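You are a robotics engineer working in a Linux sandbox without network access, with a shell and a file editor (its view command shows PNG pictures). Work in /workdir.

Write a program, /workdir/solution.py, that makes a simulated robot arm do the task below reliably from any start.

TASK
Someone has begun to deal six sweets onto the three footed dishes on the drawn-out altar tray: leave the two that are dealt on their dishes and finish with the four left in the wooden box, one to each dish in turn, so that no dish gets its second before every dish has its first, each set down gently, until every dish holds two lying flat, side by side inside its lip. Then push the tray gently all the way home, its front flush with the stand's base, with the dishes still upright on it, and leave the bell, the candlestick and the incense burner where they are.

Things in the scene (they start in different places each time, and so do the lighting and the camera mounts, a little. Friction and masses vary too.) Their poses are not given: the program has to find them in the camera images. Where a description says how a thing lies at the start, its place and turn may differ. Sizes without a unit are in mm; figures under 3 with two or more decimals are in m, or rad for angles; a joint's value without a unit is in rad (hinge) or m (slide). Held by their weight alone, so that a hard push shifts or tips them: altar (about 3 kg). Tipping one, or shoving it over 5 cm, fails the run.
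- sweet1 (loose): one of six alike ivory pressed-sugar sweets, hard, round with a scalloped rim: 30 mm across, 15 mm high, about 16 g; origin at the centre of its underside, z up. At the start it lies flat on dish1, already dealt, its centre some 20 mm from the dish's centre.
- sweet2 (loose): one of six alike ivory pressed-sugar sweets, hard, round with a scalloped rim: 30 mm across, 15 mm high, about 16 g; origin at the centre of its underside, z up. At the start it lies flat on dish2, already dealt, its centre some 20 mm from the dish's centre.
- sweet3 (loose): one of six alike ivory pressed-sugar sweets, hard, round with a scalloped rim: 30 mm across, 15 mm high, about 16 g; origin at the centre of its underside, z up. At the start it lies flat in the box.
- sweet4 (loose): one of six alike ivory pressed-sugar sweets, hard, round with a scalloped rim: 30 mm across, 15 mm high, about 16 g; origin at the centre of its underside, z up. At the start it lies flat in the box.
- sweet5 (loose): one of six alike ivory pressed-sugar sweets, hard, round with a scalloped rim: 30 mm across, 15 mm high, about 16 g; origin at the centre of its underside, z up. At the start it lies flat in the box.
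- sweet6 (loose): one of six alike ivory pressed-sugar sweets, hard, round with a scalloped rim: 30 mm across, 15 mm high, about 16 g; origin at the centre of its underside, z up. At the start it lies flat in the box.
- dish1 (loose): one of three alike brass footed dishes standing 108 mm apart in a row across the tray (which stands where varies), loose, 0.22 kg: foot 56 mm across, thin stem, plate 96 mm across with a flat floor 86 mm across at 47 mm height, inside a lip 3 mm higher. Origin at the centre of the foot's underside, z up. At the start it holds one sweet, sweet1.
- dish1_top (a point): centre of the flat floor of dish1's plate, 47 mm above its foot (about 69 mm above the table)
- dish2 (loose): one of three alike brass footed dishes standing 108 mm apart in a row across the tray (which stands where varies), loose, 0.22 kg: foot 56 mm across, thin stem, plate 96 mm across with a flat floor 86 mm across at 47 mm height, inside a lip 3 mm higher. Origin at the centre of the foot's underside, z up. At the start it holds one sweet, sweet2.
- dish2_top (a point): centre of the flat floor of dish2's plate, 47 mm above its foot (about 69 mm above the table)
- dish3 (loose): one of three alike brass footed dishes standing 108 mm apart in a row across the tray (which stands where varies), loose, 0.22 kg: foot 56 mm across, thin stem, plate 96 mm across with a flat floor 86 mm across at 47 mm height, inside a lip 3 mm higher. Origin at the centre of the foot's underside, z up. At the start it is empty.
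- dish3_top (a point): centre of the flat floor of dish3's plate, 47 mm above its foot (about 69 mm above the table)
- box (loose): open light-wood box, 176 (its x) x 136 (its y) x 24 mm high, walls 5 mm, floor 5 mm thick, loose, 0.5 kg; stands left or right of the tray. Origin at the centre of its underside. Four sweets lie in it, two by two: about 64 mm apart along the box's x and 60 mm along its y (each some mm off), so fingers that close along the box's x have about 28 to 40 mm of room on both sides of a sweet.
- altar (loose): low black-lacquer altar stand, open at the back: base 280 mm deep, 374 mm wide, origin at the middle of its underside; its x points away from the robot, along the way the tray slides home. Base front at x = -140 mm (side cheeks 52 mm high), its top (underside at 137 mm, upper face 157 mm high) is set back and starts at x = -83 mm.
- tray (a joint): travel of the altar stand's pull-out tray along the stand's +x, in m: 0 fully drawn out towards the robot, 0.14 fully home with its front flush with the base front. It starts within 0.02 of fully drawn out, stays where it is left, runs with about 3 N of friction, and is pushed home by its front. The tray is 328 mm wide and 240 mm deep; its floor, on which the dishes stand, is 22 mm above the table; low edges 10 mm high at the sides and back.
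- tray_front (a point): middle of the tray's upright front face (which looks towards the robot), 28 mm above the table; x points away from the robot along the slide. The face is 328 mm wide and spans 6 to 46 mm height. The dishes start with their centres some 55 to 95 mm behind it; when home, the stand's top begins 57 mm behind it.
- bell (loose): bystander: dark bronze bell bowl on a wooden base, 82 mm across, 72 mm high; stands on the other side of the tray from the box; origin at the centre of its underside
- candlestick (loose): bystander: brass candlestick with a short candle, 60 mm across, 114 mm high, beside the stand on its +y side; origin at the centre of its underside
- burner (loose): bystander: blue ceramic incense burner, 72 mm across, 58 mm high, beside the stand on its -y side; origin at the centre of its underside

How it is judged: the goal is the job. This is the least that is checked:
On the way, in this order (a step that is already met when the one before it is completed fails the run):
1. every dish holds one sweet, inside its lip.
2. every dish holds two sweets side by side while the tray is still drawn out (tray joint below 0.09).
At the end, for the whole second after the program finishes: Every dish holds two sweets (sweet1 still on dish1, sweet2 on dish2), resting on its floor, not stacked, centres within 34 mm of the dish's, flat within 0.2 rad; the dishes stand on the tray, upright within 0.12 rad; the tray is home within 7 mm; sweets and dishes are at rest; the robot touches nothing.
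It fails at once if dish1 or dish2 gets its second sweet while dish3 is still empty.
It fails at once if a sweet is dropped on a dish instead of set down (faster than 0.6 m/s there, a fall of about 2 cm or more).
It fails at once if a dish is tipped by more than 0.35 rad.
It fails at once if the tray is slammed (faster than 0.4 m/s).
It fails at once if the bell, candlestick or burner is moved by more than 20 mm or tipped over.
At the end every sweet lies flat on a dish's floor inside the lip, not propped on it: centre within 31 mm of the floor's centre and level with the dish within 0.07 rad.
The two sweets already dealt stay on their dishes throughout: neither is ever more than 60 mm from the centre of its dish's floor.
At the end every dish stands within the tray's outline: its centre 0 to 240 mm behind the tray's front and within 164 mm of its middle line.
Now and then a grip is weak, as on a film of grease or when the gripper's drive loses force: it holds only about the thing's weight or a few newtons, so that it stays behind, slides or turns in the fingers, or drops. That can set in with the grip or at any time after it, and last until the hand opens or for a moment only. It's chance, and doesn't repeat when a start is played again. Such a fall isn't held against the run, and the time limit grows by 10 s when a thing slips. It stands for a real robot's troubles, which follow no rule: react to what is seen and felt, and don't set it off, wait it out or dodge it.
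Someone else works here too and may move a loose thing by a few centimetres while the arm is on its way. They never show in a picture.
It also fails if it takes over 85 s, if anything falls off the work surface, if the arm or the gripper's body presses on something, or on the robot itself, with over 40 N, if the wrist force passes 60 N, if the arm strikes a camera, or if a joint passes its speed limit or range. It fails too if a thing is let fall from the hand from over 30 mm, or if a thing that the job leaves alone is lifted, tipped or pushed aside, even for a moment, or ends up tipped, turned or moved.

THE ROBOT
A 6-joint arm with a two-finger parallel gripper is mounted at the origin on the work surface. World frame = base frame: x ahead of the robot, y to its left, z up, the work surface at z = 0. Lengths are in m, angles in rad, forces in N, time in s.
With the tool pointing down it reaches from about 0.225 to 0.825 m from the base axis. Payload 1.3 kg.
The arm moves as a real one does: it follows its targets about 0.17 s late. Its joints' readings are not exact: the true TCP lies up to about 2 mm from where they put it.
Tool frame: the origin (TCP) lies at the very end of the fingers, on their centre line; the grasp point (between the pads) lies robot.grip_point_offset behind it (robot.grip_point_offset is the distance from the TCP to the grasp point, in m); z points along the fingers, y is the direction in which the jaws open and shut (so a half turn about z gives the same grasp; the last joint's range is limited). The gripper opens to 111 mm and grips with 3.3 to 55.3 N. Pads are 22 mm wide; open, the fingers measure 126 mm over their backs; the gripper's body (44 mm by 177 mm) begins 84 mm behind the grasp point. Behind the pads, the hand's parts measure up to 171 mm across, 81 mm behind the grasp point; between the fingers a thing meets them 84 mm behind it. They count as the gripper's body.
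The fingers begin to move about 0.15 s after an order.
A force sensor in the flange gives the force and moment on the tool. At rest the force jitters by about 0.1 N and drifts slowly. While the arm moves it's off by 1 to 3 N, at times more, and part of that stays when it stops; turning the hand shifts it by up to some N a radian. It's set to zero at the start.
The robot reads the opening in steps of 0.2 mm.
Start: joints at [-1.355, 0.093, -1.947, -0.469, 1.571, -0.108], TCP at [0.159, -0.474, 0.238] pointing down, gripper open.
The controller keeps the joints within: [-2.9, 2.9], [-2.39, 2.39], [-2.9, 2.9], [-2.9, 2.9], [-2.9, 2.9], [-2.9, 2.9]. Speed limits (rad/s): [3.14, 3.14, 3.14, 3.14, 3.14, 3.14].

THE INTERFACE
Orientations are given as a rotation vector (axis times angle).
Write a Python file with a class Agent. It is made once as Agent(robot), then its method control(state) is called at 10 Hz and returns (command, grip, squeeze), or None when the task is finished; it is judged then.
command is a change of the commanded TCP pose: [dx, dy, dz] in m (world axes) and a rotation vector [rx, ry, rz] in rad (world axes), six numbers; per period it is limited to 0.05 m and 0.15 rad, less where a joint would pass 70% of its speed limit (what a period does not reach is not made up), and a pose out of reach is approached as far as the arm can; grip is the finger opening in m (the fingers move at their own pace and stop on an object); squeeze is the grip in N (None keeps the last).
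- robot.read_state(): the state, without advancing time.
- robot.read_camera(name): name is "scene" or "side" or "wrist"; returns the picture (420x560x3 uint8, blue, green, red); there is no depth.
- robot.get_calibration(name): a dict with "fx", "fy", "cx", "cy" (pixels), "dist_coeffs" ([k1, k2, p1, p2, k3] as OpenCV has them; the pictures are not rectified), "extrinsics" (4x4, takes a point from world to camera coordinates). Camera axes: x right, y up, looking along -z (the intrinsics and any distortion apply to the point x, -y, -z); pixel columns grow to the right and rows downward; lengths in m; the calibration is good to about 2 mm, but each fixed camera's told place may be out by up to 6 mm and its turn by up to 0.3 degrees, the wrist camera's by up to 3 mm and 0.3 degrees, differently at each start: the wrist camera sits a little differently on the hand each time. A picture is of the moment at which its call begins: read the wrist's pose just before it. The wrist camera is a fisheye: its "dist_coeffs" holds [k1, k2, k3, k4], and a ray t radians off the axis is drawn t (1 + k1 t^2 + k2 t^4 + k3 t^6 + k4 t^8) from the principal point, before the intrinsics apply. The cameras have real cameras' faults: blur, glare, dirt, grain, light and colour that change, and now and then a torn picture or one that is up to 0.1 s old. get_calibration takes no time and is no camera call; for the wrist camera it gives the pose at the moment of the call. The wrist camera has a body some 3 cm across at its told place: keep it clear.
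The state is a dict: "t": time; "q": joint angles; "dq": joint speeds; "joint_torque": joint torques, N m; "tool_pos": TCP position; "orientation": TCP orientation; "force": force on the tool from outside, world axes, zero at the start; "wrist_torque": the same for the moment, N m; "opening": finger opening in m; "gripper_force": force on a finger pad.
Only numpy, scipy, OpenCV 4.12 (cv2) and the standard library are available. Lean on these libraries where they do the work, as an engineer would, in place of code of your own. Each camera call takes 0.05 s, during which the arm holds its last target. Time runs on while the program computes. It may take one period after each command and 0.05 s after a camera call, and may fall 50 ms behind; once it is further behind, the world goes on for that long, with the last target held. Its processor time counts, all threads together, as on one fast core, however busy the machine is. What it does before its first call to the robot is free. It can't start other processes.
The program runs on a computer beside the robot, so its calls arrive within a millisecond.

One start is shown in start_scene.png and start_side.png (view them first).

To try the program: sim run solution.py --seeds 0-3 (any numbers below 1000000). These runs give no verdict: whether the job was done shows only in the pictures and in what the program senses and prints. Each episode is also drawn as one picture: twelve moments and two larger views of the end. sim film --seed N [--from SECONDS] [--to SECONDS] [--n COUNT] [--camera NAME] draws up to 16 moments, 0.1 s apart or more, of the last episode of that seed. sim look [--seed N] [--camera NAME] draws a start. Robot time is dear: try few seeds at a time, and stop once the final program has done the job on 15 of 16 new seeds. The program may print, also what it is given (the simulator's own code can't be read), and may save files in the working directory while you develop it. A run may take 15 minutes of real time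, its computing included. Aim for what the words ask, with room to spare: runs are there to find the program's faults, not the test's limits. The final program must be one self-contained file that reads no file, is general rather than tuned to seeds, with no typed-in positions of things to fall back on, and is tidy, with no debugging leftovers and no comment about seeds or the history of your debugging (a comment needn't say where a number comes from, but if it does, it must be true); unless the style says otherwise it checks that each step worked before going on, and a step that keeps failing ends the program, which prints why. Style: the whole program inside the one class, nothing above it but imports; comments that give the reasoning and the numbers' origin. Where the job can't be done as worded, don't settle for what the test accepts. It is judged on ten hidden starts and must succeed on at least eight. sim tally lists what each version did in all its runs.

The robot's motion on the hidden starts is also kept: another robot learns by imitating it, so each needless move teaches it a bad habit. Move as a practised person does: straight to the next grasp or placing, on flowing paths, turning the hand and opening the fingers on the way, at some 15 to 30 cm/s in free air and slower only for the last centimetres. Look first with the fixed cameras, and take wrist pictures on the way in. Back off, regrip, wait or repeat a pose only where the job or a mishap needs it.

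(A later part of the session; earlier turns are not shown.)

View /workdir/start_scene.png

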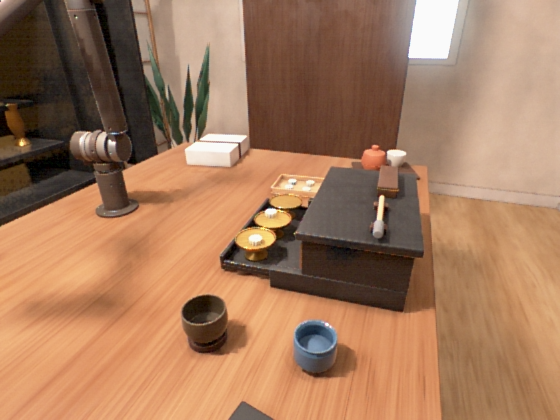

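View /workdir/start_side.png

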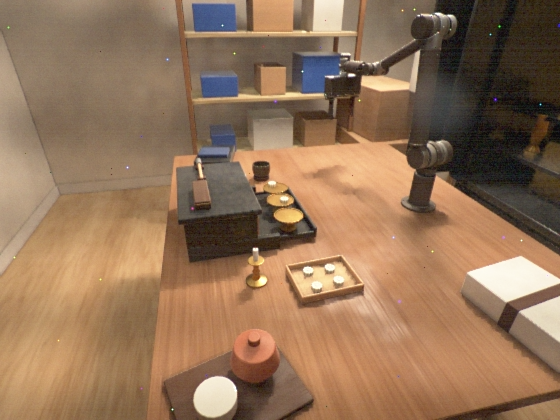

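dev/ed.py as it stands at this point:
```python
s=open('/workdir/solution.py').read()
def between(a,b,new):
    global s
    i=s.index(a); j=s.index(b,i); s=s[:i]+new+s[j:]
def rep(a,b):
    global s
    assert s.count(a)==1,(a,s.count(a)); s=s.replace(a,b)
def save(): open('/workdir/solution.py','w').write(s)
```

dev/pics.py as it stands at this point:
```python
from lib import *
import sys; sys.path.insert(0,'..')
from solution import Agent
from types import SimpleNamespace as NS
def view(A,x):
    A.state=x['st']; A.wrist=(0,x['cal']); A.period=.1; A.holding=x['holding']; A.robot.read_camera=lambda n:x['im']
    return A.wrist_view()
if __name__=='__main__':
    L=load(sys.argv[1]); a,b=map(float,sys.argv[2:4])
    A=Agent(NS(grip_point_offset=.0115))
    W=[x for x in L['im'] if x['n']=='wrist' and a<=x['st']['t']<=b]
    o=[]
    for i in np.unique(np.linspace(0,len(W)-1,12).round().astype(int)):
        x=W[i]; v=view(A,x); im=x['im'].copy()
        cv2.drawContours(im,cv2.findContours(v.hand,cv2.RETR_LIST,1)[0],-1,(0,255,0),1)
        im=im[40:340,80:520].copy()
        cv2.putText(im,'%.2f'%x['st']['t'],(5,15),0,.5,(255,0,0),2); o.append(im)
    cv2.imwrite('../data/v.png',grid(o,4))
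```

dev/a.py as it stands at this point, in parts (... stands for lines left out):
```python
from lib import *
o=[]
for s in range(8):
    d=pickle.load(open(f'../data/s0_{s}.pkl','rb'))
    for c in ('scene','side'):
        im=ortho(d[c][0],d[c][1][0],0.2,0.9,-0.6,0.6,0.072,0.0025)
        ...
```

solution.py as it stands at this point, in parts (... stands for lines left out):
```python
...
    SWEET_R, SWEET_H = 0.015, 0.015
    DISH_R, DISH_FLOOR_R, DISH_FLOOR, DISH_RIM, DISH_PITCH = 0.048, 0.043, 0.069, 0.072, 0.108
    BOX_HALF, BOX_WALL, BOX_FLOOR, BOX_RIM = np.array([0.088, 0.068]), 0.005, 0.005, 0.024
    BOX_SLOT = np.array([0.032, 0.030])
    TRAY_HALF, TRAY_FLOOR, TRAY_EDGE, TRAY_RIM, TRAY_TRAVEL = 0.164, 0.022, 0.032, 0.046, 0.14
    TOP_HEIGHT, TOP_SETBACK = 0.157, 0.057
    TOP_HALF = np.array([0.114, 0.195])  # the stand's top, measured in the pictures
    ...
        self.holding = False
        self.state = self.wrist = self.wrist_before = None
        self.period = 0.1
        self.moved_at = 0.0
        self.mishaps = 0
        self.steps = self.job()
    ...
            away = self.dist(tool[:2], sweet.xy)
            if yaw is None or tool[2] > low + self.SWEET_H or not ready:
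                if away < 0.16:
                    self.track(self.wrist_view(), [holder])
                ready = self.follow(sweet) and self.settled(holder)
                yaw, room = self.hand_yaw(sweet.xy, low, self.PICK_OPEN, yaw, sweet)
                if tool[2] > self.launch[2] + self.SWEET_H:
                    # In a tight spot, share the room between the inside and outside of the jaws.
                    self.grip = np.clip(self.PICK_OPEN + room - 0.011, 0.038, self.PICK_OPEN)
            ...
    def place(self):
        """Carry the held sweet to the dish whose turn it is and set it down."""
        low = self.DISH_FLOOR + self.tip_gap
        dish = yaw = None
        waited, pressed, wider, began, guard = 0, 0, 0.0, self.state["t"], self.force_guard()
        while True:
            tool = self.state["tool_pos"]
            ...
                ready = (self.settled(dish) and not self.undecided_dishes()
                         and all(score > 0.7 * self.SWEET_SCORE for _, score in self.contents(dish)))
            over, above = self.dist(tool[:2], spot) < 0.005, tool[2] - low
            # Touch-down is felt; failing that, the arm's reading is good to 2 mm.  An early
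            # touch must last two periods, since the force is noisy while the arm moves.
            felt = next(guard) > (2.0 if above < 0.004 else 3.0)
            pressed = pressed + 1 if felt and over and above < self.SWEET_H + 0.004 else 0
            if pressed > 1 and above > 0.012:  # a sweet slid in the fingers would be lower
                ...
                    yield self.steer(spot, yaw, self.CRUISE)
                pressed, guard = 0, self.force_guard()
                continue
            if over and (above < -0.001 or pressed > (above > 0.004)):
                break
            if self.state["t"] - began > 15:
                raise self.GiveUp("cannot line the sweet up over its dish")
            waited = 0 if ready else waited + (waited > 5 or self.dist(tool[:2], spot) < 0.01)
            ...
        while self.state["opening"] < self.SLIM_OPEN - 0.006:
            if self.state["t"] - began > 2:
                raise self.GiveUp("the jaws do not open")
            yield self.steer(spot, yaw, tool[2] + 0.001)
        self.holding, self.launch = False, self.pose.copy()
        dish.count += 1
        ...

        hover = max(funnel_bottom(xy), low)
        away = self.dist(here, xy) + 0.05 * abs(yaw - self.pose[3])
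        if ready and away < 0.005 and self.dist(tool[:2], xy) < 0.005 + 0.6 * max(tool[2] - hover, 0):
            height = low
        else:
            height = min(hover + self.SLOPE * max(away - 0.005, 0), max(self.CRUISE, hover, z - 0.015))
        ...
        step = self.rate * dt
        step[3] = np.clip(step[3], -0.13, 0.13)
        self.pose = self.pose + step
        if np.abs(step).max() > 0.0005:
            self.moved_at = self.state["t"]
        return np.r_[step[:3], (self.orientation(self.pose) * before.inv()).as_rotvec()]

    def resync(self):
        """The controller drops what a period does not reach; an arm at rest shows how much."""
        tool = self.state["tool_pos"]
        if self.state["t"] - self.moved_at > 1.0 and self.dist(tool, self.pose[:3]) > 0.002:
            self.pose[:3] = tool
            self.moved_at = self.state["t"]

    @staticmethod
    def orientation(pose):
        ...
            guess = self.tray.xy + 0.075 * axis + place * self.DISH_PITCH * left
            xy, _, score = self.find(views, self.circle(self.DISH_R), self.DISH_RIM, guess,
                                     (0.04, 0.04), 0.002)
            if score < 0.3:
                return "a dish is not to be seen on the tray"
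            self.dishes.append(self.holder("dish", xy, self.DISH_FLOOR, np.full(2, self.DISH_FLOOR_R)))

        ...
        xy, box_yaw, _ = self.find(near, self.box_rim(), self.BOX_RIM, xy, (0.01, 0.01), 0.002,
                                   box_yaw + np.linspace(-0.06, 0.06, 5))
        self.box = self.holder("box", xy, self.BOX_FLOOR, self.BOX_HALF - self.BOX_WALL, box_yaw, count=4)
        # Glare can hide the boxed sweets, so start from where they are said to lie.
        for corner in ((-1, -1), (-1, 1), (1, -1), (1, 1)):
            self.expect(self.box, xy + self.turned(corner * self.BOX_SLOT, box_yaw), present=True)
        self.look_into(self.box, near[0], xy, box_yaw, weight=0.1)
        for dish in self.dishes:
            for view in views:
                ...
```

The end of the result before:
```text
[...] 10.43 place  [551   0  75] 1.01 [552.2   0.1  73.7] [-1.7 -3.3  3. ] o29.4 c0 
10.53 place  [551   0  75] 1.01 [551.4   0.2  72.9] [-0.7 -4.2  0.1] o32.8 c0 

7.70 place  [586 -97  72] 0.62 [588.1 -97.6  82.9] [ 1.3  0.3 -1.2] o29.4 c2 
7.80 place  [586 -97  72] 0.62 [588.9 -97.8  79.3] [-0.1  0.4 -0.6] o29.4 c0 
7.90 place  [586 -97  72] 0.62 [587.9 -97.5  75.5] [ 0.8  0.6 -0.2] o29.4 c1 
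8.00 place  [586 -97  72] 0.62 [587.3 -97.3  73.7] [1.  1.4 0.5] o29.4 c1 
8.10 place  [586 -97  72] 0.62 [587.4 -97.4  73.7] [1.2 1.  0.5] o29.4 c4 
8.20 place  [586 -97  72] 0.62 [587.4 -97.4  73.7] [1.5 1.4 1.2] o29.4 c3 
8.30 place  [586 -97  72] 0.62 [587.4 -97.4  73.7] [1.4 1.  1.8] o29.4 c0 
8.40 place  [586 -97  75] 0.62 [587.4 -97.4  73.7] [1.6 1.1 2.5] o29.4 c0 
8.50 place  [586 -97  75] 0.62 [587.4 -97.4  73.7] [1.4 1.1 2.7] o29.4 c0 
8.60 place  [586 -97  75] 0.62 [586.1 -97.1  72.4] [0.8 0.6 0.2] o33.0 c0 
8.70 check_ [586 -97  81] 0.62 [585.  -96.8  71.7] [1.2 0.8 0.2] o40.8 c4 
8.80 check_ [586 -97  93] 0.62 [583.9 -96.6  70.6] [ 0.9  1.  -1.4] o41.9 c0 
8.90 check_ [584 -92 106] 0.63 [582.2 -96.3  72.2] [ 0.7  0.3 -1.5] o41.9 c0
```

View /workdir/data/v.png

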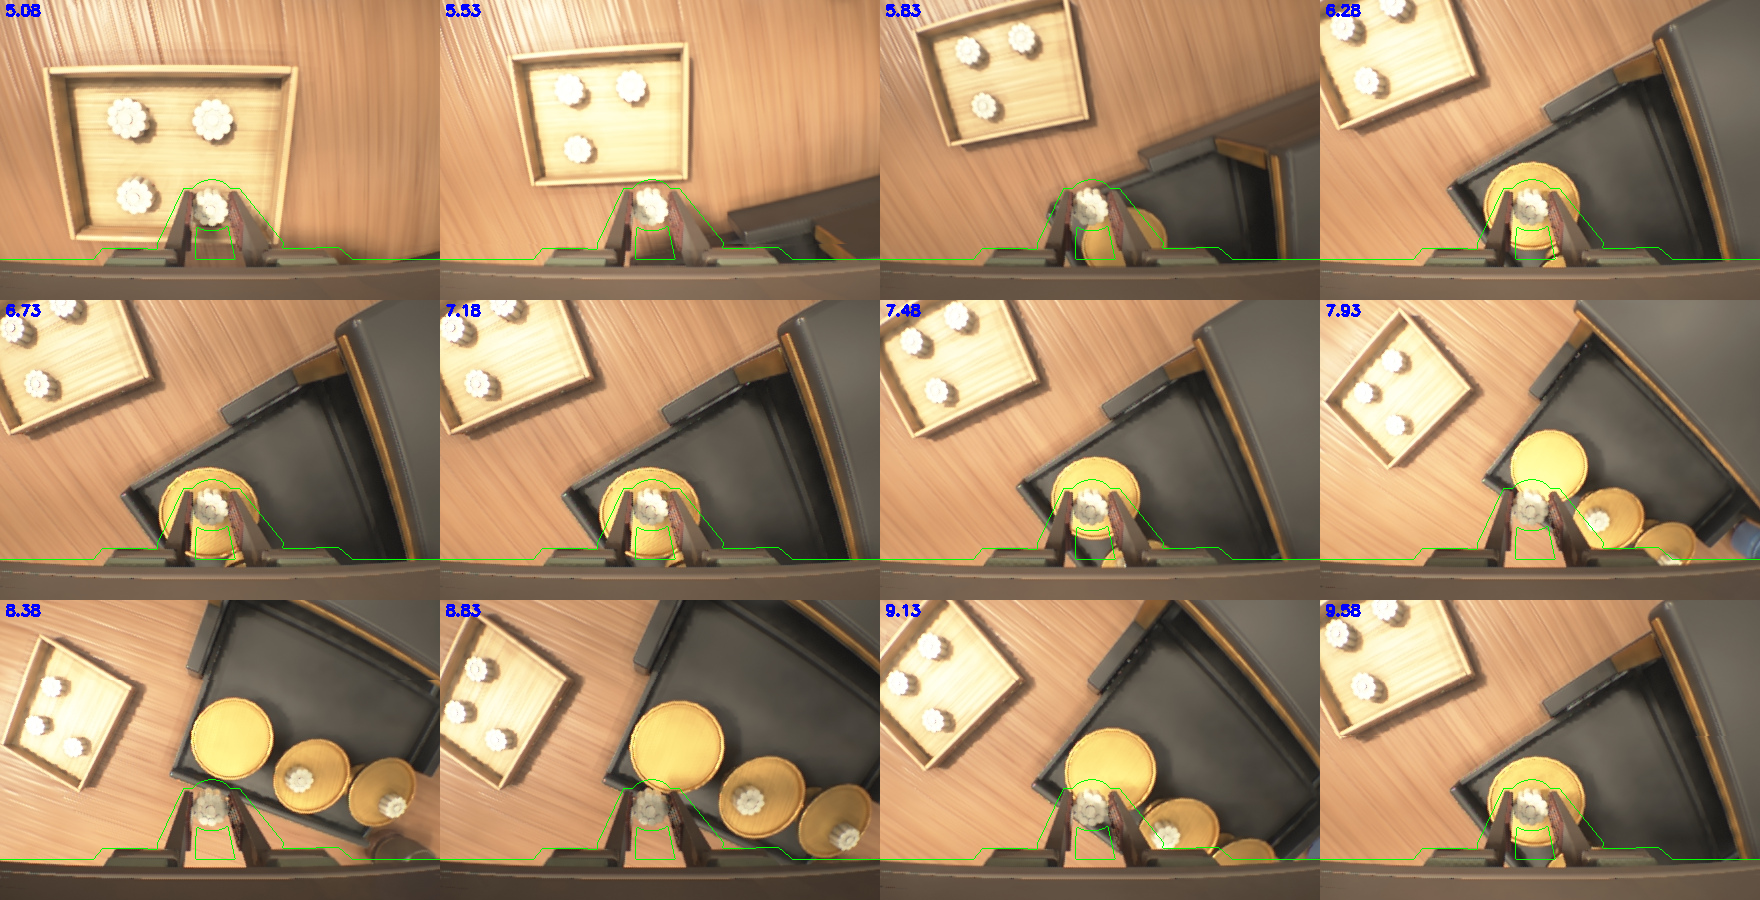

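```bash
cd /workdir/dev; python3 - <<'E'
from ed import *
between("        # Glare can hide the boxed","        self.look_into(self.box, near[0]","")
rep("    BOX_SLOT = np.array([0.032, 0.030])\n","")
rep("""                    self.track(self.wrist_view(), [holder])
""","""                    self.track(self.wrist_view(), [holder])
                elif self.undecided_dishes() and self.dist(tool[:2], self.tray.xy) < 0.25:
                    self.track(self.wrist_view(), self.dishes)
""")
rep("""            if over and (above < -0.001 or pressed > (above > 0.004)):
                break
""","""            halted = above < 0.002 and height - tool[2] < 0.0003
            if over and (halted or pressed > (above > 0.004)):
                break
            height = tool[2]
""")
rep("        dish = yaw = None\n","        dish, yaw, height = None, None, np.inf\n")
rep("""            # Touch-down is felt; failing that, the arm's reading is good to 2 mm.  An early
            # touch must last two periods, since the force is noisy while the arm moves.
""","""            # Touch-down shows as a rise in force, or as the arm halting at the floor's height.
            # An early touch must last two periods, since the force is noisy while the arm moves.
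""")
rep("yield self.steer(spot, yaw, tool[2] + 0.001)","yield self.steer(spot, yaw, tool[2] + 0.0015)")
rep("""        if ready and away < 0.005 and self.dist(tool[:2], xy) < 0.005 + 0.6 * max(tool[2] - hover, 0):
""","""        # The arm trails its target, and sways a few mm as it descends.
        trailing = self.dist(tool[:2], xy) - 0.6 * max(tool[2] - hover, 0)
        if ready and away < 0.005 and (trailing < 0.007 or tool[2] < low + self.SWEET_H):
""")
rep("""        if np.abs(step).max() > 0.0005:
            self.moved_at = self.state["t"]
""","""        self.still = 0 if np.abs(step).max() > 0.0005 else self.still + 1
""")
rep("""        if self.state["t"] - self.moved_at > 1.0 and self.dist(tool, self.pose[:3]) > 0.002:
            self.pose[:3] = tool
            self.moved_at = self.state["t"]
""","""        if self.still > 10 and self.dist(tool, self.pose[:3]) > 0.0025:
            self.pose[:3], self.still = tool, 0
""")
rep("self.moved_at = 0.0","self.still = 0")
rep("""            if score < 0.3:
                return "a dish""","""            if score < 0.22:
                return "a dish""")
save()
E
cat > s2.py <<'E'
from pics import *
for s in range(20):
    d=pickle.load(open(f'../data/s0_{s}.pkl','rb')); A=Agent(NS(grip_point_offset=.0115))
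    V=[NS(cal=d[c][0],picture=d[c][1][0],hand=np.zeros((420,560),np.uint8)) for c in ('scene','side')]
    A.find_layout(V)
    per=[[round(float(A.sweet_map(v,.069,A.find([v],A.circle(.048),.072,x.xy,(.012,.012),.002)[0],(.03,.03))[0].max()),2) for x in A.dishes] for v in V]
    print(s,per,[(np.round(A.turned(p-A.box.xy,-A.box.yaw)*1e3).astype(int).tolist(),round(q,2)) for p,q in A.contents(A.box)])
E
python3 s2.py; cat ../solution.py
```

```text
0 [[0.25, 0.28, 0.48], [0.02, 0.76, 0.78]] [([-34, 28], 0.72), ([28, -36], 0.72), ([31, 19], 0.72), ([-35, -33], 0.72)]
1 [[0.77, 0.09, 0.75], [0.71, 0.03, 0.81]] [([-37, 34], 0.74), ([31, 26], 0.73), ([-31, -35], 0.66), ([28, -23], 0.65)]
2 [[0.07, 0.79, 0.79], [0.03, 0.7, 0.67]] [([-32, 35], 0.7), ([-33, -31], 0.68), ([29, 21], 0.68), ([31, -28], 0.67)]
3 [[0.87, 0.87, 0.02], [0.35, 0.57, 0.03]] [([29, 36], 0.74), ([32, -30], 0.72), ([-34, 37], 0.71), ([-32, -32], 0.69)]
4 [[0.64, 0.11, 0.55], [0.49, 0.02, 0.6]] [([29, -29], 0.71), ([32, 40], 0.71), ([-32, -26], 0.7), ([-37, 37], 0.7)]
5 [[0.68, 0.36, 0.69], [0.64, 0.12, 0.77]] [([71, 50], 0.38), ([-62, 51], 0.32), ([-1, 52], 0.3), ([-40, -36], 0.29)]
6 [[0.86, 0.09, 0.74], [0.58, 0.02, 0.71]] [([27, 38], 0.74), ([-36, 31], 0.73), ([-35, -19], 0.73), ([30, -21], 0.72)]
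7 [[0.07, 0.74, 0.71], [0.03, 0.63, 0.7]] [([-29, -41], 0.68), ([37, 32], 0.68), ([37, -30], 0.67), ([-29, 32], 0.67)]
8 [[0.48, 0.43, 0.06], [0.68, 0.69, 0.1]] [([-29, 36], 0.43), ([31, 27], 0.36), ([31, -28], 0.34), ([70, -51], 0.33)]
9 [[0.29, 0.59, 0.77], [0.03, 0.78, 0.8]] [([28, 35], 0.75), ([-37, -33], 0.74), ([-36, 32], 0.74), ([27, -20], 0.73)]
10 [[0.71, 0.8, 0.05], [0.58, 0.62, 0.01]] [([-37, -40], 0.7), ([27, -34], 0.68), ([28, 27], 0.67), ([-33, 31], 0.67)]
11 [[0.11, 0.84, 0.72], [0.15, 0.69, 0.8]] [([-37, -23], 0.7), ([29, -20], 0.68), ([26, 28], 0.67), ([-37, 26], 0.62)]
12 [[0.04, 0.64, 0.63], [0.03, 0.65, 0.86]] [([32, -27], 0.73), ([31, 27], 0.71), ([-32, -41], 0.69), ([-33, 25], 0.68)]
13 [[0.11, 0.79, 0.74], [0.01, 0.63, 0.72]] [([31, -41], 0.72), ([-35, -30], 0.71), ([-30, 29], 0.7), ([33, 27], 0.69)]
14 [[0.1, 0.66, 0.73], [0.03, 0.73, 0.74]] [([28, -32], 0.73), ([27, 29], 0.73), ([-37, 21], 0.71), ([-39, -30], 0.7)]
15 [[0.07, 0.79, 0.65], [0.0, 0.4, 0.7]] [([32, 25], 0.7), ([-35, -37], 0.68), ([28, -31], 0.66), ([-34, 26], 0.6)]
16 [[0.77, 0.81, 0.01], [0.55, 0.65, 0.28]] [([-30, -23], 0.71), ([32, -26], 0.7), ([30, 24], 0.69), ([-32, 28], 0.67)]
17 [[0.44, 0.38, 0.35], [0.52, 0.65, 0.02]] [([30, 27], 0.64), ([-33, 28], 0.63), ([34, -44], 0.63), ([-32, -36], 0.61)]
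18 [[0.89, 0.08, 0.83], [0.76, 0.03, 0.69]] [([28, -30], 0.69), ([27, 18], 0.69), ([-33, 20], 0.69), ([-35, -28], 0.66)]
19 [[0.64, 0.09, 0.58], [0.72, 0.18, 0.83]] [([29, -34], 0.75), ([-34, -35], 0.74), ([27, 19], 0.73), ([-35, 21], 0.72)]
from types import SimpleNamespace

import cv2
import numpy as np
from scipy.spatial.transform import Rotation


class Agent:
    """Deals the boxed sweets onto the three dishes, then pushes the tray home.

    Seeing: every thing has an outline of known size at a known height.  A picture is
    re-projected to a top view at that height, where the outline is a plain circle or
    rectangle, and is matched by edge direction, which hardly depends on the lighting.
    The fixed cameras give the layout; the wrist camera refines and re-checks each
    target on the way in, since somebody may have moved it.

    Moving: the job is a generator that yields one command per period.  The commanded
    velocity carries over from step to step of the job, so the moves run into each other.
    """

    # Sizes from the task description (m); heights are above the table.
    SWEET_R, SWEET_H = 0.015, 0.015
    DISH_R, DISH_FLOOR_R, DISH_FLOOR, DISH_RIM, DISH_PITCH = 0.048, 0.043, 0.069, 0.072, 0.108
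    BOX_HALF, BOX_WALL, BOX_FLOOR, BOX_RIM = np.array([0.088, 0.068]), 0.005, 0.005, 0.024
    TRAY_HALF, TRAY_FLOOR, TRAY_EDGE, TRAY_RIM, TRAY_TRAVEL = 0.164, 0.022, 0.032, 0.046, 0.14
    TOP_HEIGHT, TOP_SETBACK = 0.157, 0.057
    TOP_HALF = np.array([0.114, 0.195])  # the stand's top, measured in the pictures

    # The hand, from the robot's description: the body starts 81 mm behind the grasp point.
    PAD_HALF, FINGER_THICK, BODY_HALF, BODY_BEHIND = 0.011, 0.009, np.array([0.022, 0.0885]), 0.081
    CAMERA_OUT, CAMERA_UP, CAMERA_R = 0.075, 0.165, 0.025  # its calibrated place; size with margin
    REACH = 0.225, 0.825
    START = np.array([0.159, -0.474, 0.238])  # the arm's first target; its reading sags below it

    TIP_GAP = 0.004      # fingertips above a sweet's underside: clears the dish's 3 mm lip
    PICK_OPEN = 0.052    # 11 mm each side of a sweet, and more than that left outside in the box
    SLIM_OPEN = 0.042    # for letting go and for tight spots: stays inside the dish's lip
    HELD_MIN = 0.024     # a sweet holds the jaws 28 to 30 mm apart, even between its scallops
    SQUEEZE = 12.0       # N; ample for a hard 16 g sweet
    SEAT = 0.019         # from the dish's centre: 9 mm to the lip and to a sweet 20 mm opposite
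    CRUISE = 0.118       # a carried sweet passes 30 mm over the dealt ones
    SPEED, CLIMB, SINK = 0.27, 0.18, 0.12  # m/s across, up and down
    BRAKE, ACCEL = 0.45, 0.6               # m/s^2
    SLOPE = 0.8          # rise per run where a path leaves or nears a contact
    LEVER = 0.22         # m of path that count like 1 rad of turning
    PUSH_Z, PUSH_TILT = 0.025, 0.26  # mid-face; leaning back keeps hand and camera off the stand
    PUSH_LEAD = 0.014    # the leaning fingers were felt to meet the tray this far ahead of the TCP
    SWEET_SCORE = 0.5    # in test pictures sweets score about 0.85, the rest nearly always less than this
    GRAIN = 3.0          # grey levels per cell: gentler slopes are wood grain or noise
    MAX_MISHAPS = 6

    class GiveUp(Exception):
        """The job cannot be finished; the message says why."""

    def __init__(self, robot):
        cv2.setNumThreads(1)
        self.robot = robot
        self.body_gap = robot.grip_point_offset + self.BODY_BEHIND
        # Commanded pose (x, y, z, yaw, tilt) and its rate.  The hand starts facing outwards.
        self.pose = np.r_[self.START, np.arctan2(self.START[1], self.START[0]), 0.0]
        self.rate = np.zeros(5)
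        self.grip = self.PICK_OPEN
        self.holding = False
        self.state = self.wrist = self.wrist_before = None
        self.period = 0.1
        self.still = 0
        self.mishaps = 0
        self.steps = self.job()

    def control(self, state):
        self.state = state
        now = state["t"], self.robot.get_calibration("wrist")
        self.wrist_before, self.wrist = self.wrist or now, now
        self.period = 0.1
        try:
            return next(self.steps), self.grip, self.SQUEEZE
        except StopIteration:
            print("Done: two sweets on every dish and the tray is home.")
        except self.GiveUp as reason:
            print(f"Stopped at {state['t']:.1f} s: {reason}")
        return None

    # ------------------------------------------------------------------ the job

    def job(self):
        self.survey()
        sweet = None  # one that has to be fetched before the next from the box
        while sweet or not self.all_dealt():
            if (yield from self.pick(sweet or self.boxed_sweet())) and (yield from self.place()):
                sweet = yield from self.check_placing()
            else:
                sweet = yield from self.recover()
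        yield from self.push_tray_home()

    def all_dealt(self):
        return all(dish.count == 2 for dish in self.dishes)

    def mishap(self, what):
        print(f"{self.state['t']:.1f} s: {what}")
        self.mishaps += 1
        if self.mishaps > self.MAX_MISHAPS:
            raise self.GiveUp(f"too many mishaps, the last one: {what}")

    def boxed_sweet(self):
        """The sweet in the box that is nearest to the tray."""
        if self.box.count == 0:
            raise self.GiveUp("the box is empty but a dish still lacks a sweet")
        spots = self.contents(self.box)
        clear = [xy for xy, score in spots if score > 0.7 * spots[0][1]] or [spots[0][0]]
        return self.sweet_at(min(clear, key=lambda xy: self.dist(xy, self.tray.xy)), self.box)

    def next_dish(self):
        """The emptiest dish; of equals the farthest, so no sweet is carried over a full one."""
        return min(self.dishes, key=lambda d: (d.count, -self.dist(d.xy, self.box.xy)))

    def pick(self, sweet):
        """Swoop onto a sweet, following it with the wrist camera, and grip it."""
        holder = sweet.holder
        low = holder.floor + self.TIP_GAP
        yaw, waited, began, guard = None, 0, self.state["t"], self.force_guard()
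        while True:
            tool = self.state["tool_pos"]
            away = self.dist(tool[:2], sweet.xy)
            if yaw is None or tool[2] > low + self.SWEET_H or not ready:
                if away < 0.16:
                    self.track(self.wrist_view(), [holder])
                elif self.undecided_dishes() and self.dist(tool[:2], self.tray.xy) < 0.25:
                    self.track(self.wrist_view(), self.dishes)
                ready = self.follow(sweet) and self.settled(holder)
                yaw, room = self.hand_yaw(sweet.xy, low, self.PICK_OPEN, yaw, sweet)
                if tool[2] > self.launch[2] + self.SWEET_H:
                    # In a tight spot, share the room between the inside and outside of the jaws.
                    self.grip = np.clip(self.PICK_OPEN + room - 0.011, 0.038, self.PICK_OPEN)
            # The jaws start 0.15 s after the order, by when the last 4 mm are done.
            if ready and away < 0.003 and tool[2] < low + 0.004:
                break
            waited = waited + 1 if away < 0.01 and not ready else 0
            if ready and away < 0.01 and room < -0.009:
                raise self.GiveUp("a sweet lies where the fingers cannot get at it")
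            if waited > 6:
                return self.leave(sweet, "the sweet cannot be made out where it was")
            if next(guard) > 5 and away < 0.02 and tool[2] < low + 0.03:
                return self.leave(sweet, "the fingers came down on something")
            if self.state["t"] - began > 12:
                raise self.GiveUp("cannot line the hand up on a sweet")
            yield self.swoop(sweet.xy, yaw, low, ready)
        self.grip, opening, began = 0.0, np.inf, self.state["t"]
        # The jaws have had time to start after 0.3 s, and are shut once they come to rest.
        while self.state["t"] - began < 0.25 or opening - self.state["opening"] > 0.001:
            opening = self.state["opening"]
            yield self.steer(sweet.xy, yaw, low)
        if not self.HELD_MIN < self.state["opening"] < 2 * self.SWEET_R + 0.005:
            return self.leave(sweet, "the jaws did not close on a sweet")
        self.holding, self.tip_gap = True, self.state["tool_pos"][2] - holder.floor
        return self.leave(sweet)

    def leave(self, sweet, trouble=None):
        """End of a pick: the sweet is in the hand or, after trouble, has to be looked for."""
        self.launch, self.last_seen = self.pose.copy(), sweet.xy
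        sweet.holder.count -= 1
        self.expect(sweet.holder, sweet.xy, present=False)
        if trouble:
            self.mishap(trouble)
        return not trouble

    def place(self):
        """Carry the held sweet to the dish whose turn it is and set it down."""
        low = self.DISH_FLOOR + self.tip_gap
        dish, yaw, height = None, None, np.inf
        waited, pressed, wider, began, guard = 0, 0, 0.0, self.state["t"], self.force_guard()
        while True:
            tool = self.state["tool_pos"]
            if self.state["opening"] < self.HELD_MIN:
                return self.slipped()
            self.last_seen = tool[:2]
            if dish is None or tool[2] > low + self.SWEET_H or not ready:
                if dish and self.dist(tool[:2], dish.xy) < (0.3 if self.undecided_dishes() else 0.16):
                    self.track(self.wrist_view(), self.dishes + [self.tray])
                if dish is not self.next_dish():
                    dish, yaw = self.next_dish(), None
                spot, yaw = self.seat(dish, low, yaw, wider)
                ready = (self.settled(dish) and not self.undecided_dishes()
                         and all(score > 0.7 * self.SWEET_SCORE for _, score in self.contents(dish)))
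            over, above = self.dist(tool[:2], spot) < 0.005, tool[2] - low
            # Touch-down shows as a rise in force, or as the arm halting at the floor's height.
            # An early touch must last two periods, since the force is noisy while the arm moves.
            felt = next(guard) > (2.0 if above < 0.004 else 3.0)
            pressed = pressed + 1 if felt and over and above < self.SWEET_H + 0.004 else 0
            if pressed > 1 and above > 0.012:  # a sweet slid in the fingers would be lower
                self.mishap("the sweet came down on the other one")
                wider += 0.004
                while self.state["tool_pos"][2] < self.CRUISE - 0.01 and self.state["t"] - began < 15:
                    yield self.steer(spot, yaw, self.CRUISE)
                pressed, guard = 0, self.force_guard()
                continue
            halted = above < 0.002 and height - tool[2] < 0.0003
            if over and (halted or pressed > (above > 0.004)):
                break
            height = tool[2]
            if self.state["t"] - began > 15:
                raise self.GiveUp("cannot line the sweet up over its dish")
            waited = 0 if ready else waited + (waited > 5 or self.dist(tool[:2], spot) < 0.01)
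            if waited > 5:  # glare or a finger spoils the view: look from farther off
                yield self.swoop(dish.xy - 0.08 * self.unit(self.tray.yaw), self.tray.yaw, 0.16)
            elif pressed:
                yield self.steer(spot, yaw, tool[2])
            else:
                yield self.swoop(spot, yaw, low - 0.002, ready, creep=0.008)
        # The target runs ahead of the arm: take it back so that the sweet is not pressed on.
        self.grip, self.rate[:], began = self.SLIM_OPEN, 0.0, self.state["t"]
        while self.state["opening"] < self.SLIM_OPEN - 0.006:
            if self.state["t"] - began > 2:
                raise self.GiveUp("the jaws do not open")
            yield self.steer(spot, yaw, tool[2] + 0.0015)
        self.holding, self.launch = False, self.pose.copy()
        dish.count += 1
        self.expect(dish, spot, present=True)
        self.placed = SimpleNamespace(dish=dish, xy=spot, felt_flat=tool[2] < low + 0.002)
        return True

    def slipped(self):
        """The jaws have closed on nothing while carrying."""
        self.holding, self.rate[2] = False, max(self.rate[2], 0)
        if self.dist(self.last_seen, self.launch[:2]) < 0.01 and self.in_box(self.last_seen):
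            self.expect(self.box, self.launch[:2], present=True)  # it stayed behind
        self.mishap("the sweet slipped out of the fingers")
        return False

    def seat(self, dish, low, yaw, wider):
        """Where on the dish the held sweet goes, and the hand's yaw for it."""
        if dish.count == 0:
            # On the camera's side, where it stays in view when the second one comes.
            yaw, _ = self.hand_yaw(dish.xy, low + 0.001, self.SLIM_OPEN, yaw)
< truncated lines 254-674 >
... - self.eye(old)[2]) / ray[2]
        sweep = self.dist(earlier[:2], xy) * 0.1 / max(now - then, 0.1)
        noise = (0.006 * self.dist(np.r_[xy, z], self.eye(new))) ** 2 + (0.2 * sweep) ** 2
        thing.variance += 0.0007 ** 2
        if self.dist(xy, thing.xy) > 0.004 + sweep + 2 * np.sqrt(thing.variance):
            if thing.jump is None or self.dist(xy, thing.jump) > 0.005 + sweep:
                thing.jump = xy
                return False
            thing.variance = 0.03 ** 2
        gain = thing.variance / (thing.variance + noise)
        thing.xy, thing.variance = thing.xy + gain * (xy - thing.xy), (1 - gain) * thing.variance
        thing.seen, thing.jump = now, None
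        return True

    def look_into(self, holder, view, xy, yaw, weight=1.0):
        """Add a picture's evidence, aligned on the holder as found in that same picture."""
        scores, visible = self.sweet_map(view, holder.floor, xy, holder.half, yaw)
        if holder.kind == "dish":
            scores[np.linalg.norm(self.grid(holder.half, 0.001), axis=-1) > self.DISH_FLOOR_R] = 0
        fresh = weight * np.clip((visible - 0.55) / 0.35, 0, 1)
        keep = 1 - 0.4 * fresh  # older looks fade, so that changes show within a few pictures
        holder.evidence = keep * holder.evidence + fresh * scores
        holder.weight = keep * holder.weight + fresh

    def stray(self, view, centre, before):
        """The likeliest sweet near `centre` that is not accounted for, or None."""
        found = []
        for holder in self.dishes + [self.box]:
            spots = self.contents(holder, extra=1)
            if spots[-1][1] > self.SWEET_SCORE:
                known = before.get(id(holder))
                xy, score = max(spots, key=lambda spot: min(self.dist(spot[0], k) for k in known)
                                if known else -self.dist(spot[0], centre))
                found.append((score, self.sweet_at(xy, holder)))
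        tray_centre = self.tray.xy + 0.12 * self.unit(self.tray.yaw)
        for floor in (0.0, self.TRAY_FLOOR):
            top = floor + self.SWEET_H
            scores, _ = self.sweet_map(view, floor, centre, (0.21, 0.21), step=0.0015)
            for at, score in self.peaks(scores, 0.0015, 8):
                xy = centre + at
                # Seen along the same ray, a sweet on a dish would appear here as well.
                eye = self.eye(view.cal)
                raised = xy + (eye[:2] - xy) * (self.DISH_FLOOR - floor) / (eye[2] - top)
                if (score > self.SWEET_SCORE + 0.1
                        and self.inside(xy, tray_centre, self.tray.yaw, (0.12, self.TRAY_HALF)) == (floor > 0)
                        and not self.in_box(xy)
                        and all(self.dist(raised, dish.xy) > self.DISH_R for dish in self.dishes)
                        and all(self.dist(xy, at) > 0.06 for at, _, _ in self.bystanders)):
                    patch = self.holder("patch", xy, floor, np.full(2, self.SWEET_R))
                    self.expect(patch, xy, present=True)
                    found.append((score, self.sweet_at(xy, patch)))
        return max(found, key=lambda entry: entry[0])[1] if found else None

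    # ------------------------------------------------------------------ seeing

    def fixed_view(self, name):
        picture = self.robot.read_camera(name)
        return SimpleNamespace(cal=self.robot.get_calibration(name), picture=picture,
                               hand=np.zeros(picture.shape[:2], np.uint8))

    def wrist_view(self):
        """A wrist picture with a mask of the hand; it lengthens this period by 0.05 s."""
        if self.period > 0.1:  # two steps of the job meet in this period: they share the picture
            return self.view
        cal, picture = self.wrist[1], self.robot.read_camera("wrist")
        self.period += 0.05
        tool = Rotation.from_rotvec(self.state["orientation"])

        def pixels(points):
            return np.round(self.project(cal, tool.apply(points) + self.state["tool_pos"])).astype(np.int32)

        # Tool-frame outlines, measured in the pictures and a few mm generous.
        jaw, hand = self.state["opening"] / 2, np.zeros(picture.shape[:2], np.uint8)
        parts = [[(x, side * (jaw + y), z) for z, half, back in levels
                  for x in (-half, half) for y in (-0.002, back)]
                 for side in (-1, 1)
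                 for levels in (((0.002, 0.013, 0.009), (-0.08, 0.016, 0.015)),
                                ((-0.083, 0.015, 0.04), (-0.095, 0.016, 0.04)))]
        if self.holding:
            parts.append([(x, y, z) for x, y, _ in self.circle(self.SWEET_R + 0.005)
                          for z in (self.TIP_GAP, self.TIP_GAP - self.SWEET_H)])
        for part in parts:
            cv2.fillConvexPoly(hand, cv2.convexHull(pixels(part)), 1)
        hand[pixels([(0.019, 0, -0.095)])[0, 1]:] = 1
        self.view = SimpleNamespace(cal=cal, picture=picture, hand=hand)
        return self.view

    def find_tray(self, views):
        """Middle of the tray's front, as (place, score): the step from red wood to black lacquer.

        Taking most of the blue from the red weakens the tray's shadow and the shine on its rim.
        """
        fall = 0
        for view in views:
            # The front's top is rounded, which puts its outline some 2 mm below the rim.
            top, valid = self.top_view(view, self.TRAY_RIM - 0.002, self.tray.xy, (0.04, self.TRAY_HALF),
                                       0.001, self.tray.yaw, blur=0.002)
            slope = self.slopes(top[:, :, 2] - 0.7 * top[:, :, 0])[0] * valid
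            fall = fall - slope.sum(axis=1) / np.maximum(valid.sum(axis=1), 0.5 * valid.shape[1])
        at, steepest = self.peaks(fall[:, None] / len(views), 0.001, 1)[0]
        return self.tray.xy + at[0] * self.unit(self.tray.yaw), steepest / (steepest + self.GRAIN)

    def find(self, views, shape, z, centre, half, step, yaws=(0.0,), bright=False):
        """Best (place, yaw, score) of an outline at height z within +-half of centre.

        `bright` also asks for the outline's inside to be the lighter side, which tells the
        top of a wall from the edge of its shadow.
        """
        margin = np.linalg.norm(shape[:, :2], axis=1).max() + step
        tops = [self.top_view(view, z, centre, np.add(half, margin), step) for view in views]
        valid = np.mean([seen for _, seen in tops], axis=0)
        edges = np.mean([self.orientations(top) * seen for top, seen in tops], axis=0)
        if bright:
            falls = np.mean([-self.directions(top[:, :, 1]) * seen for top, seen in tops], axis=0)
            edges = np.concatenate([edges, falls]) / 2
        fits = []
        for yaw in yaws:
            normal = shape[:, 2] + yaw
            wanted = np.cos(2 * normal), np.sin(2 * normal), np.cos(normal), np.sin(normal)
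            scores, _ = self.match(edges, valid, self.turned(shape[:, :2], yaw), wanted, half, step)
            fits.append(self.peaks(scores, step, 1)[0])
        best = int(np.argmax([score for _, score in fits]))
        yaw = yaws[best]
        if 0 < best < len(yaws) - 1:
            yaw += (yaws[1] - yaws[0]) * self.vertex(*(score for _, score in fits[best - 1:best + 2]))
        return centre + fits[best][0], yaw, fits[best][1]

    def sweet_map(self, view, floor, centre, half, yaw=0.0, step=0.001):
        """How much each place looks like the middle of a sweet's top, and how visible it is.

        Ivory is bluer than wood and brass, so blue falls off outwards all round the rim, whose
        mean radius over the scallops is 1 mm less than the sweet's.  Soft shading in corners
        does that too; it is told apart by not being sharp and by not being pale inside.
        """
        top, unhidden = self.top_view(view, floor + self.SWEET_H, centre, np.add(half, self.SWEET_R + step),
                                      step, yaw, blur=0.0011)
        blue, red = top[:, :, 0], top[:, :, 2]
        valid = unhidden * (cv2.erode(blue, None) < 251)  # burnt-out white says nothing either way
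        soft = cv2.GaussianBlur(blue, (0, 0), 0.003 / step)
        # The nearer the floor is to white, the fainter the rim that can stand out from it.
        falls = -self.directions(blue - 0.7 * soft, np.clip(0.06 * (255 - soft), 1, 4)) * valid
        rim = self.circle(self.SWEET_R - 0.001)
        scores, visible = self.match(falls, valid, rim[:, :2], (np.cos(rim[:, 2]), np.sin(rim[:, 2])), half, step)
        if floor != self.TRAY_FLOOR and unhidden.any():  # black lacquer is as colourless as ivory
            pale = (blue + 10) / (red + 10)
            ground = np.percentile(pale[unhidden > 0], 25)
            size = (round(0.018 / step) | 1,) * 2
            middle = cv2.blur(pale * unhidden, size) / np.maximum(cv2.blur(unhidden, size), 0.01)
            i, j = np.subtract(pale.shape, scores.shape) // 2
            scores *= np.clip((middle[i:-i, j:-j] - ground) / (0.8 * max(1 - ground, 0.03)), 0, 1)
        return scores, visible

    def top_view(self, view, z, centre, half, step, yaw=0.0, blur=None):
        """The plane at height z as a smoothed picture (rows along x), and where it is in view."""
        ground = centre + self.turned(self.grid(half, step), yaw)
        pixels = self.project(view.cal, np.dstack([ground, np.full(ground.shape[:2], z)])).astype(np.float32)
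        top = cv2.remap(view.picture, pixels, None, cv2.INTER_LINEAR).astype(np.float32)
        hidden = cv2.remap(view.hand, pixels, None, cv2.INTER_NEAREST, borderValue=1)
        return (cv2.GaussianBlur(top, (0, 0), blur / step if blur else 0.8),
                1 - cv2.dilate(hidden, None).astype(np.float32))

    @staticmethod
    def slopes(picture):
        return np.array([cv2.Sobel(picture, -1, 0, 1, scale=1 / 8), cv2.Sobel(picture, -1, 1, 0, scale=1 / 8)])

    def directions(self, channel, grain=GRAIN):
        """Gradients scaled to unit length where they stand out from the grain."""
        slopes = self.slopes(channel)
        return slopes / np.sqrt(np.sum(slopes ** 2, axis=0) + grain ** 2)

    def orientations(self, picture):
        """(cos, sin) of twice the gradient's angle over all colours: either side may be lighter."""
        gx, gy = self.slopes(picture)
        xx, yy, xy = (cv2.transform(p, np.full((1, 3), 1 / 3)) for p in (gx * gx, gy * gy, gx * gy))
        return np.array([xx - yy, 2 * xy]) / (xx + yy + self.GRAIN ** 2)

    @staticmethod
    def match(fields, valid, points, wanted, half, step):
        """Mean agreement (at best 1) of the fields with what an outline wants, slid over +-half.

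        Hidden parts do not count against it unless they are over a third.  Also returns the
        visible share.
        """
        size = np.array(valid.shape) - 2 * np.round(np.divide(half, step)).astype(int)
        cells = tuple((np.round(points / step).astype(int) + size // 2).T)

        def slide(field, weights):
            kernel = np.zeros(size, np.float32)
            np.add.at(kernel, cells, weights / len(points))
            return cv2.matchTemplate(field, kernel, cv2.TM_CCORR)

        visible = slide(valid, 1.0)
        return sum(map(slide, fields, wanted)) / np.maximum(visible, 0.67), visible

    def peaks(self, scores, step, count):
        """The best (offset from the map's middle, score), at least 20 mm apart."""
        smooth = cv2.GaussianBlur(scores.astype(np.float32), (0, 0), 0.7)
        padded, found = np.pad(smooth, 1, mode="edge"), []
        for _ in range(count):
            _, score, _, (j, i) = cv2.minMaxLoc(smooth)
            at = i + self.vertex(*padded[i:i + 3, j + 1]), j + self.vertex(*padded[i + 1, j:j + 3])
            found.append(((np.array(at) - np.array(smooth.shape) // 2) * step, score))
            cv2.circle(smooth, (j, i), round(0.02 / step), -1.0, -1)
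        return found

    @staticmethod
    def vertex(before, peak, after):
        """Offset, in samples, of the top of the parabola through three samples."""
        return float(np.clip((before - after) / min(2 * (before - 2 * peak + after), -1e-9), -0.5, 0.5))

    @staticmethod
    def project(cal, points):
        """World points to pixels.  Written out, as OpenCV's versions also work out Jacobians."""
        camera = points @ cal["extrinsics"][:3, :3].T + cal["extrinsics"][:3, 3]
        x, y, z, k = camera[..., 0], -camera[..., 1], -camera[..., 2], cal["dist_coeffs"]
        if len(k) == 4:
            radius = np.sqrt(x * x + y * y) + 1e-9
            angle = np.arctan2(radius, z)
            gain = angle * np.polyval([*k[::-1], 1], angle * angle) / radius
            u, v = x * gain, y * gain
        else:
            x, y = x / z, y / z
            r2 = np.minimum(x * x + y * y, 1.5)  # beyond the picture the polynomial folds back
            gain = np.polyval([k[4], k[1], k[0], 1], r2)
            u = x * gain + 2 * k[2] * x * y + k[3] * (r2 + 2 * x * x)
            v = y * gain + 2 * k[3] * x * y + k[2] * (r2 + 2 * y * y)
        return np.stack([u * cal["fx"] + cal["cx"], v * cal["fy"] + cal["cy"]], axis=-1)

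    # ------------------------------------------------------------------ geometry

    @staticmethod
    def circle(radius):
        """Outline points (x, y, direction of the outward normal)."""
        angles = np.linspace(0, 2 * np.pi, 72, endpoint=False)
        return np.c_[radius * np.cos(angles), radius * np.sin(angles), angles]

    @staticmethod
    def rectangle(half):
        a, b = half
        along_x, along_y = np.linspace(-a, a, int(a / 0.002)), np.linspace(-b, b, int(b / 0.002))
        return np.vstack([np.column_stack(np.broadcast_arrays(*side)) for side in (
            (a, along_y, 0), (along_x, b, np.pi / 2), (-a, along_y, np.pi), (along_x, -b, -np.pi / 2))])

    def box_rim(self):
        """Both edges of the walls' tops, the normals pointing away from the wall."""
        inner = self.rectangle(self.BOX_HALF - self.BOX_WALL) + (0, 0, np.pi)
        return np.vstack([self.rectangle(self.BOX_HALF), inner])

    def tray_front(self):
        return self.rectangle((0.004, self.TRAY_HALF)) + (0.004, 0, 0)

    @staticmethod
    def grid(half, step):
        nx, ny = np.round(np.divide(half, step)).astype(int)
        return np.moveaxis(np.mgrid[-nx:nx + 1, -ny:ny + 1], 0, -1) * step

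    @staticmethod
    def turned(points, yaw):
        return points @ np.array([[np.cos(yaw), np.sin(yaw)], [-np.sin(yaw), np.cos(yaw)]])

    def inside(self, xy, centre, yaw, half):
        return bool(np.all(np.abs(self.turned(xy - centre, -yaw)) < half))

    def in_box(self, xy):
        return self.inside(xy, self.box.xy, self.box.yaw, self.BOX_HALF)

    @staticmethod
    def eye(cal):
        return -cal["extrinsics"][:3, :3].T @ cal["extrinsics"][:3, 3]

    @staticmethod
    def unit(angle):
        return np.array([np.cos(angle), np.sin(angle)])

    @staticmethod
    def dist(a, b):
        return float(np.linalg.norm(np.subtract(a, b)))
```

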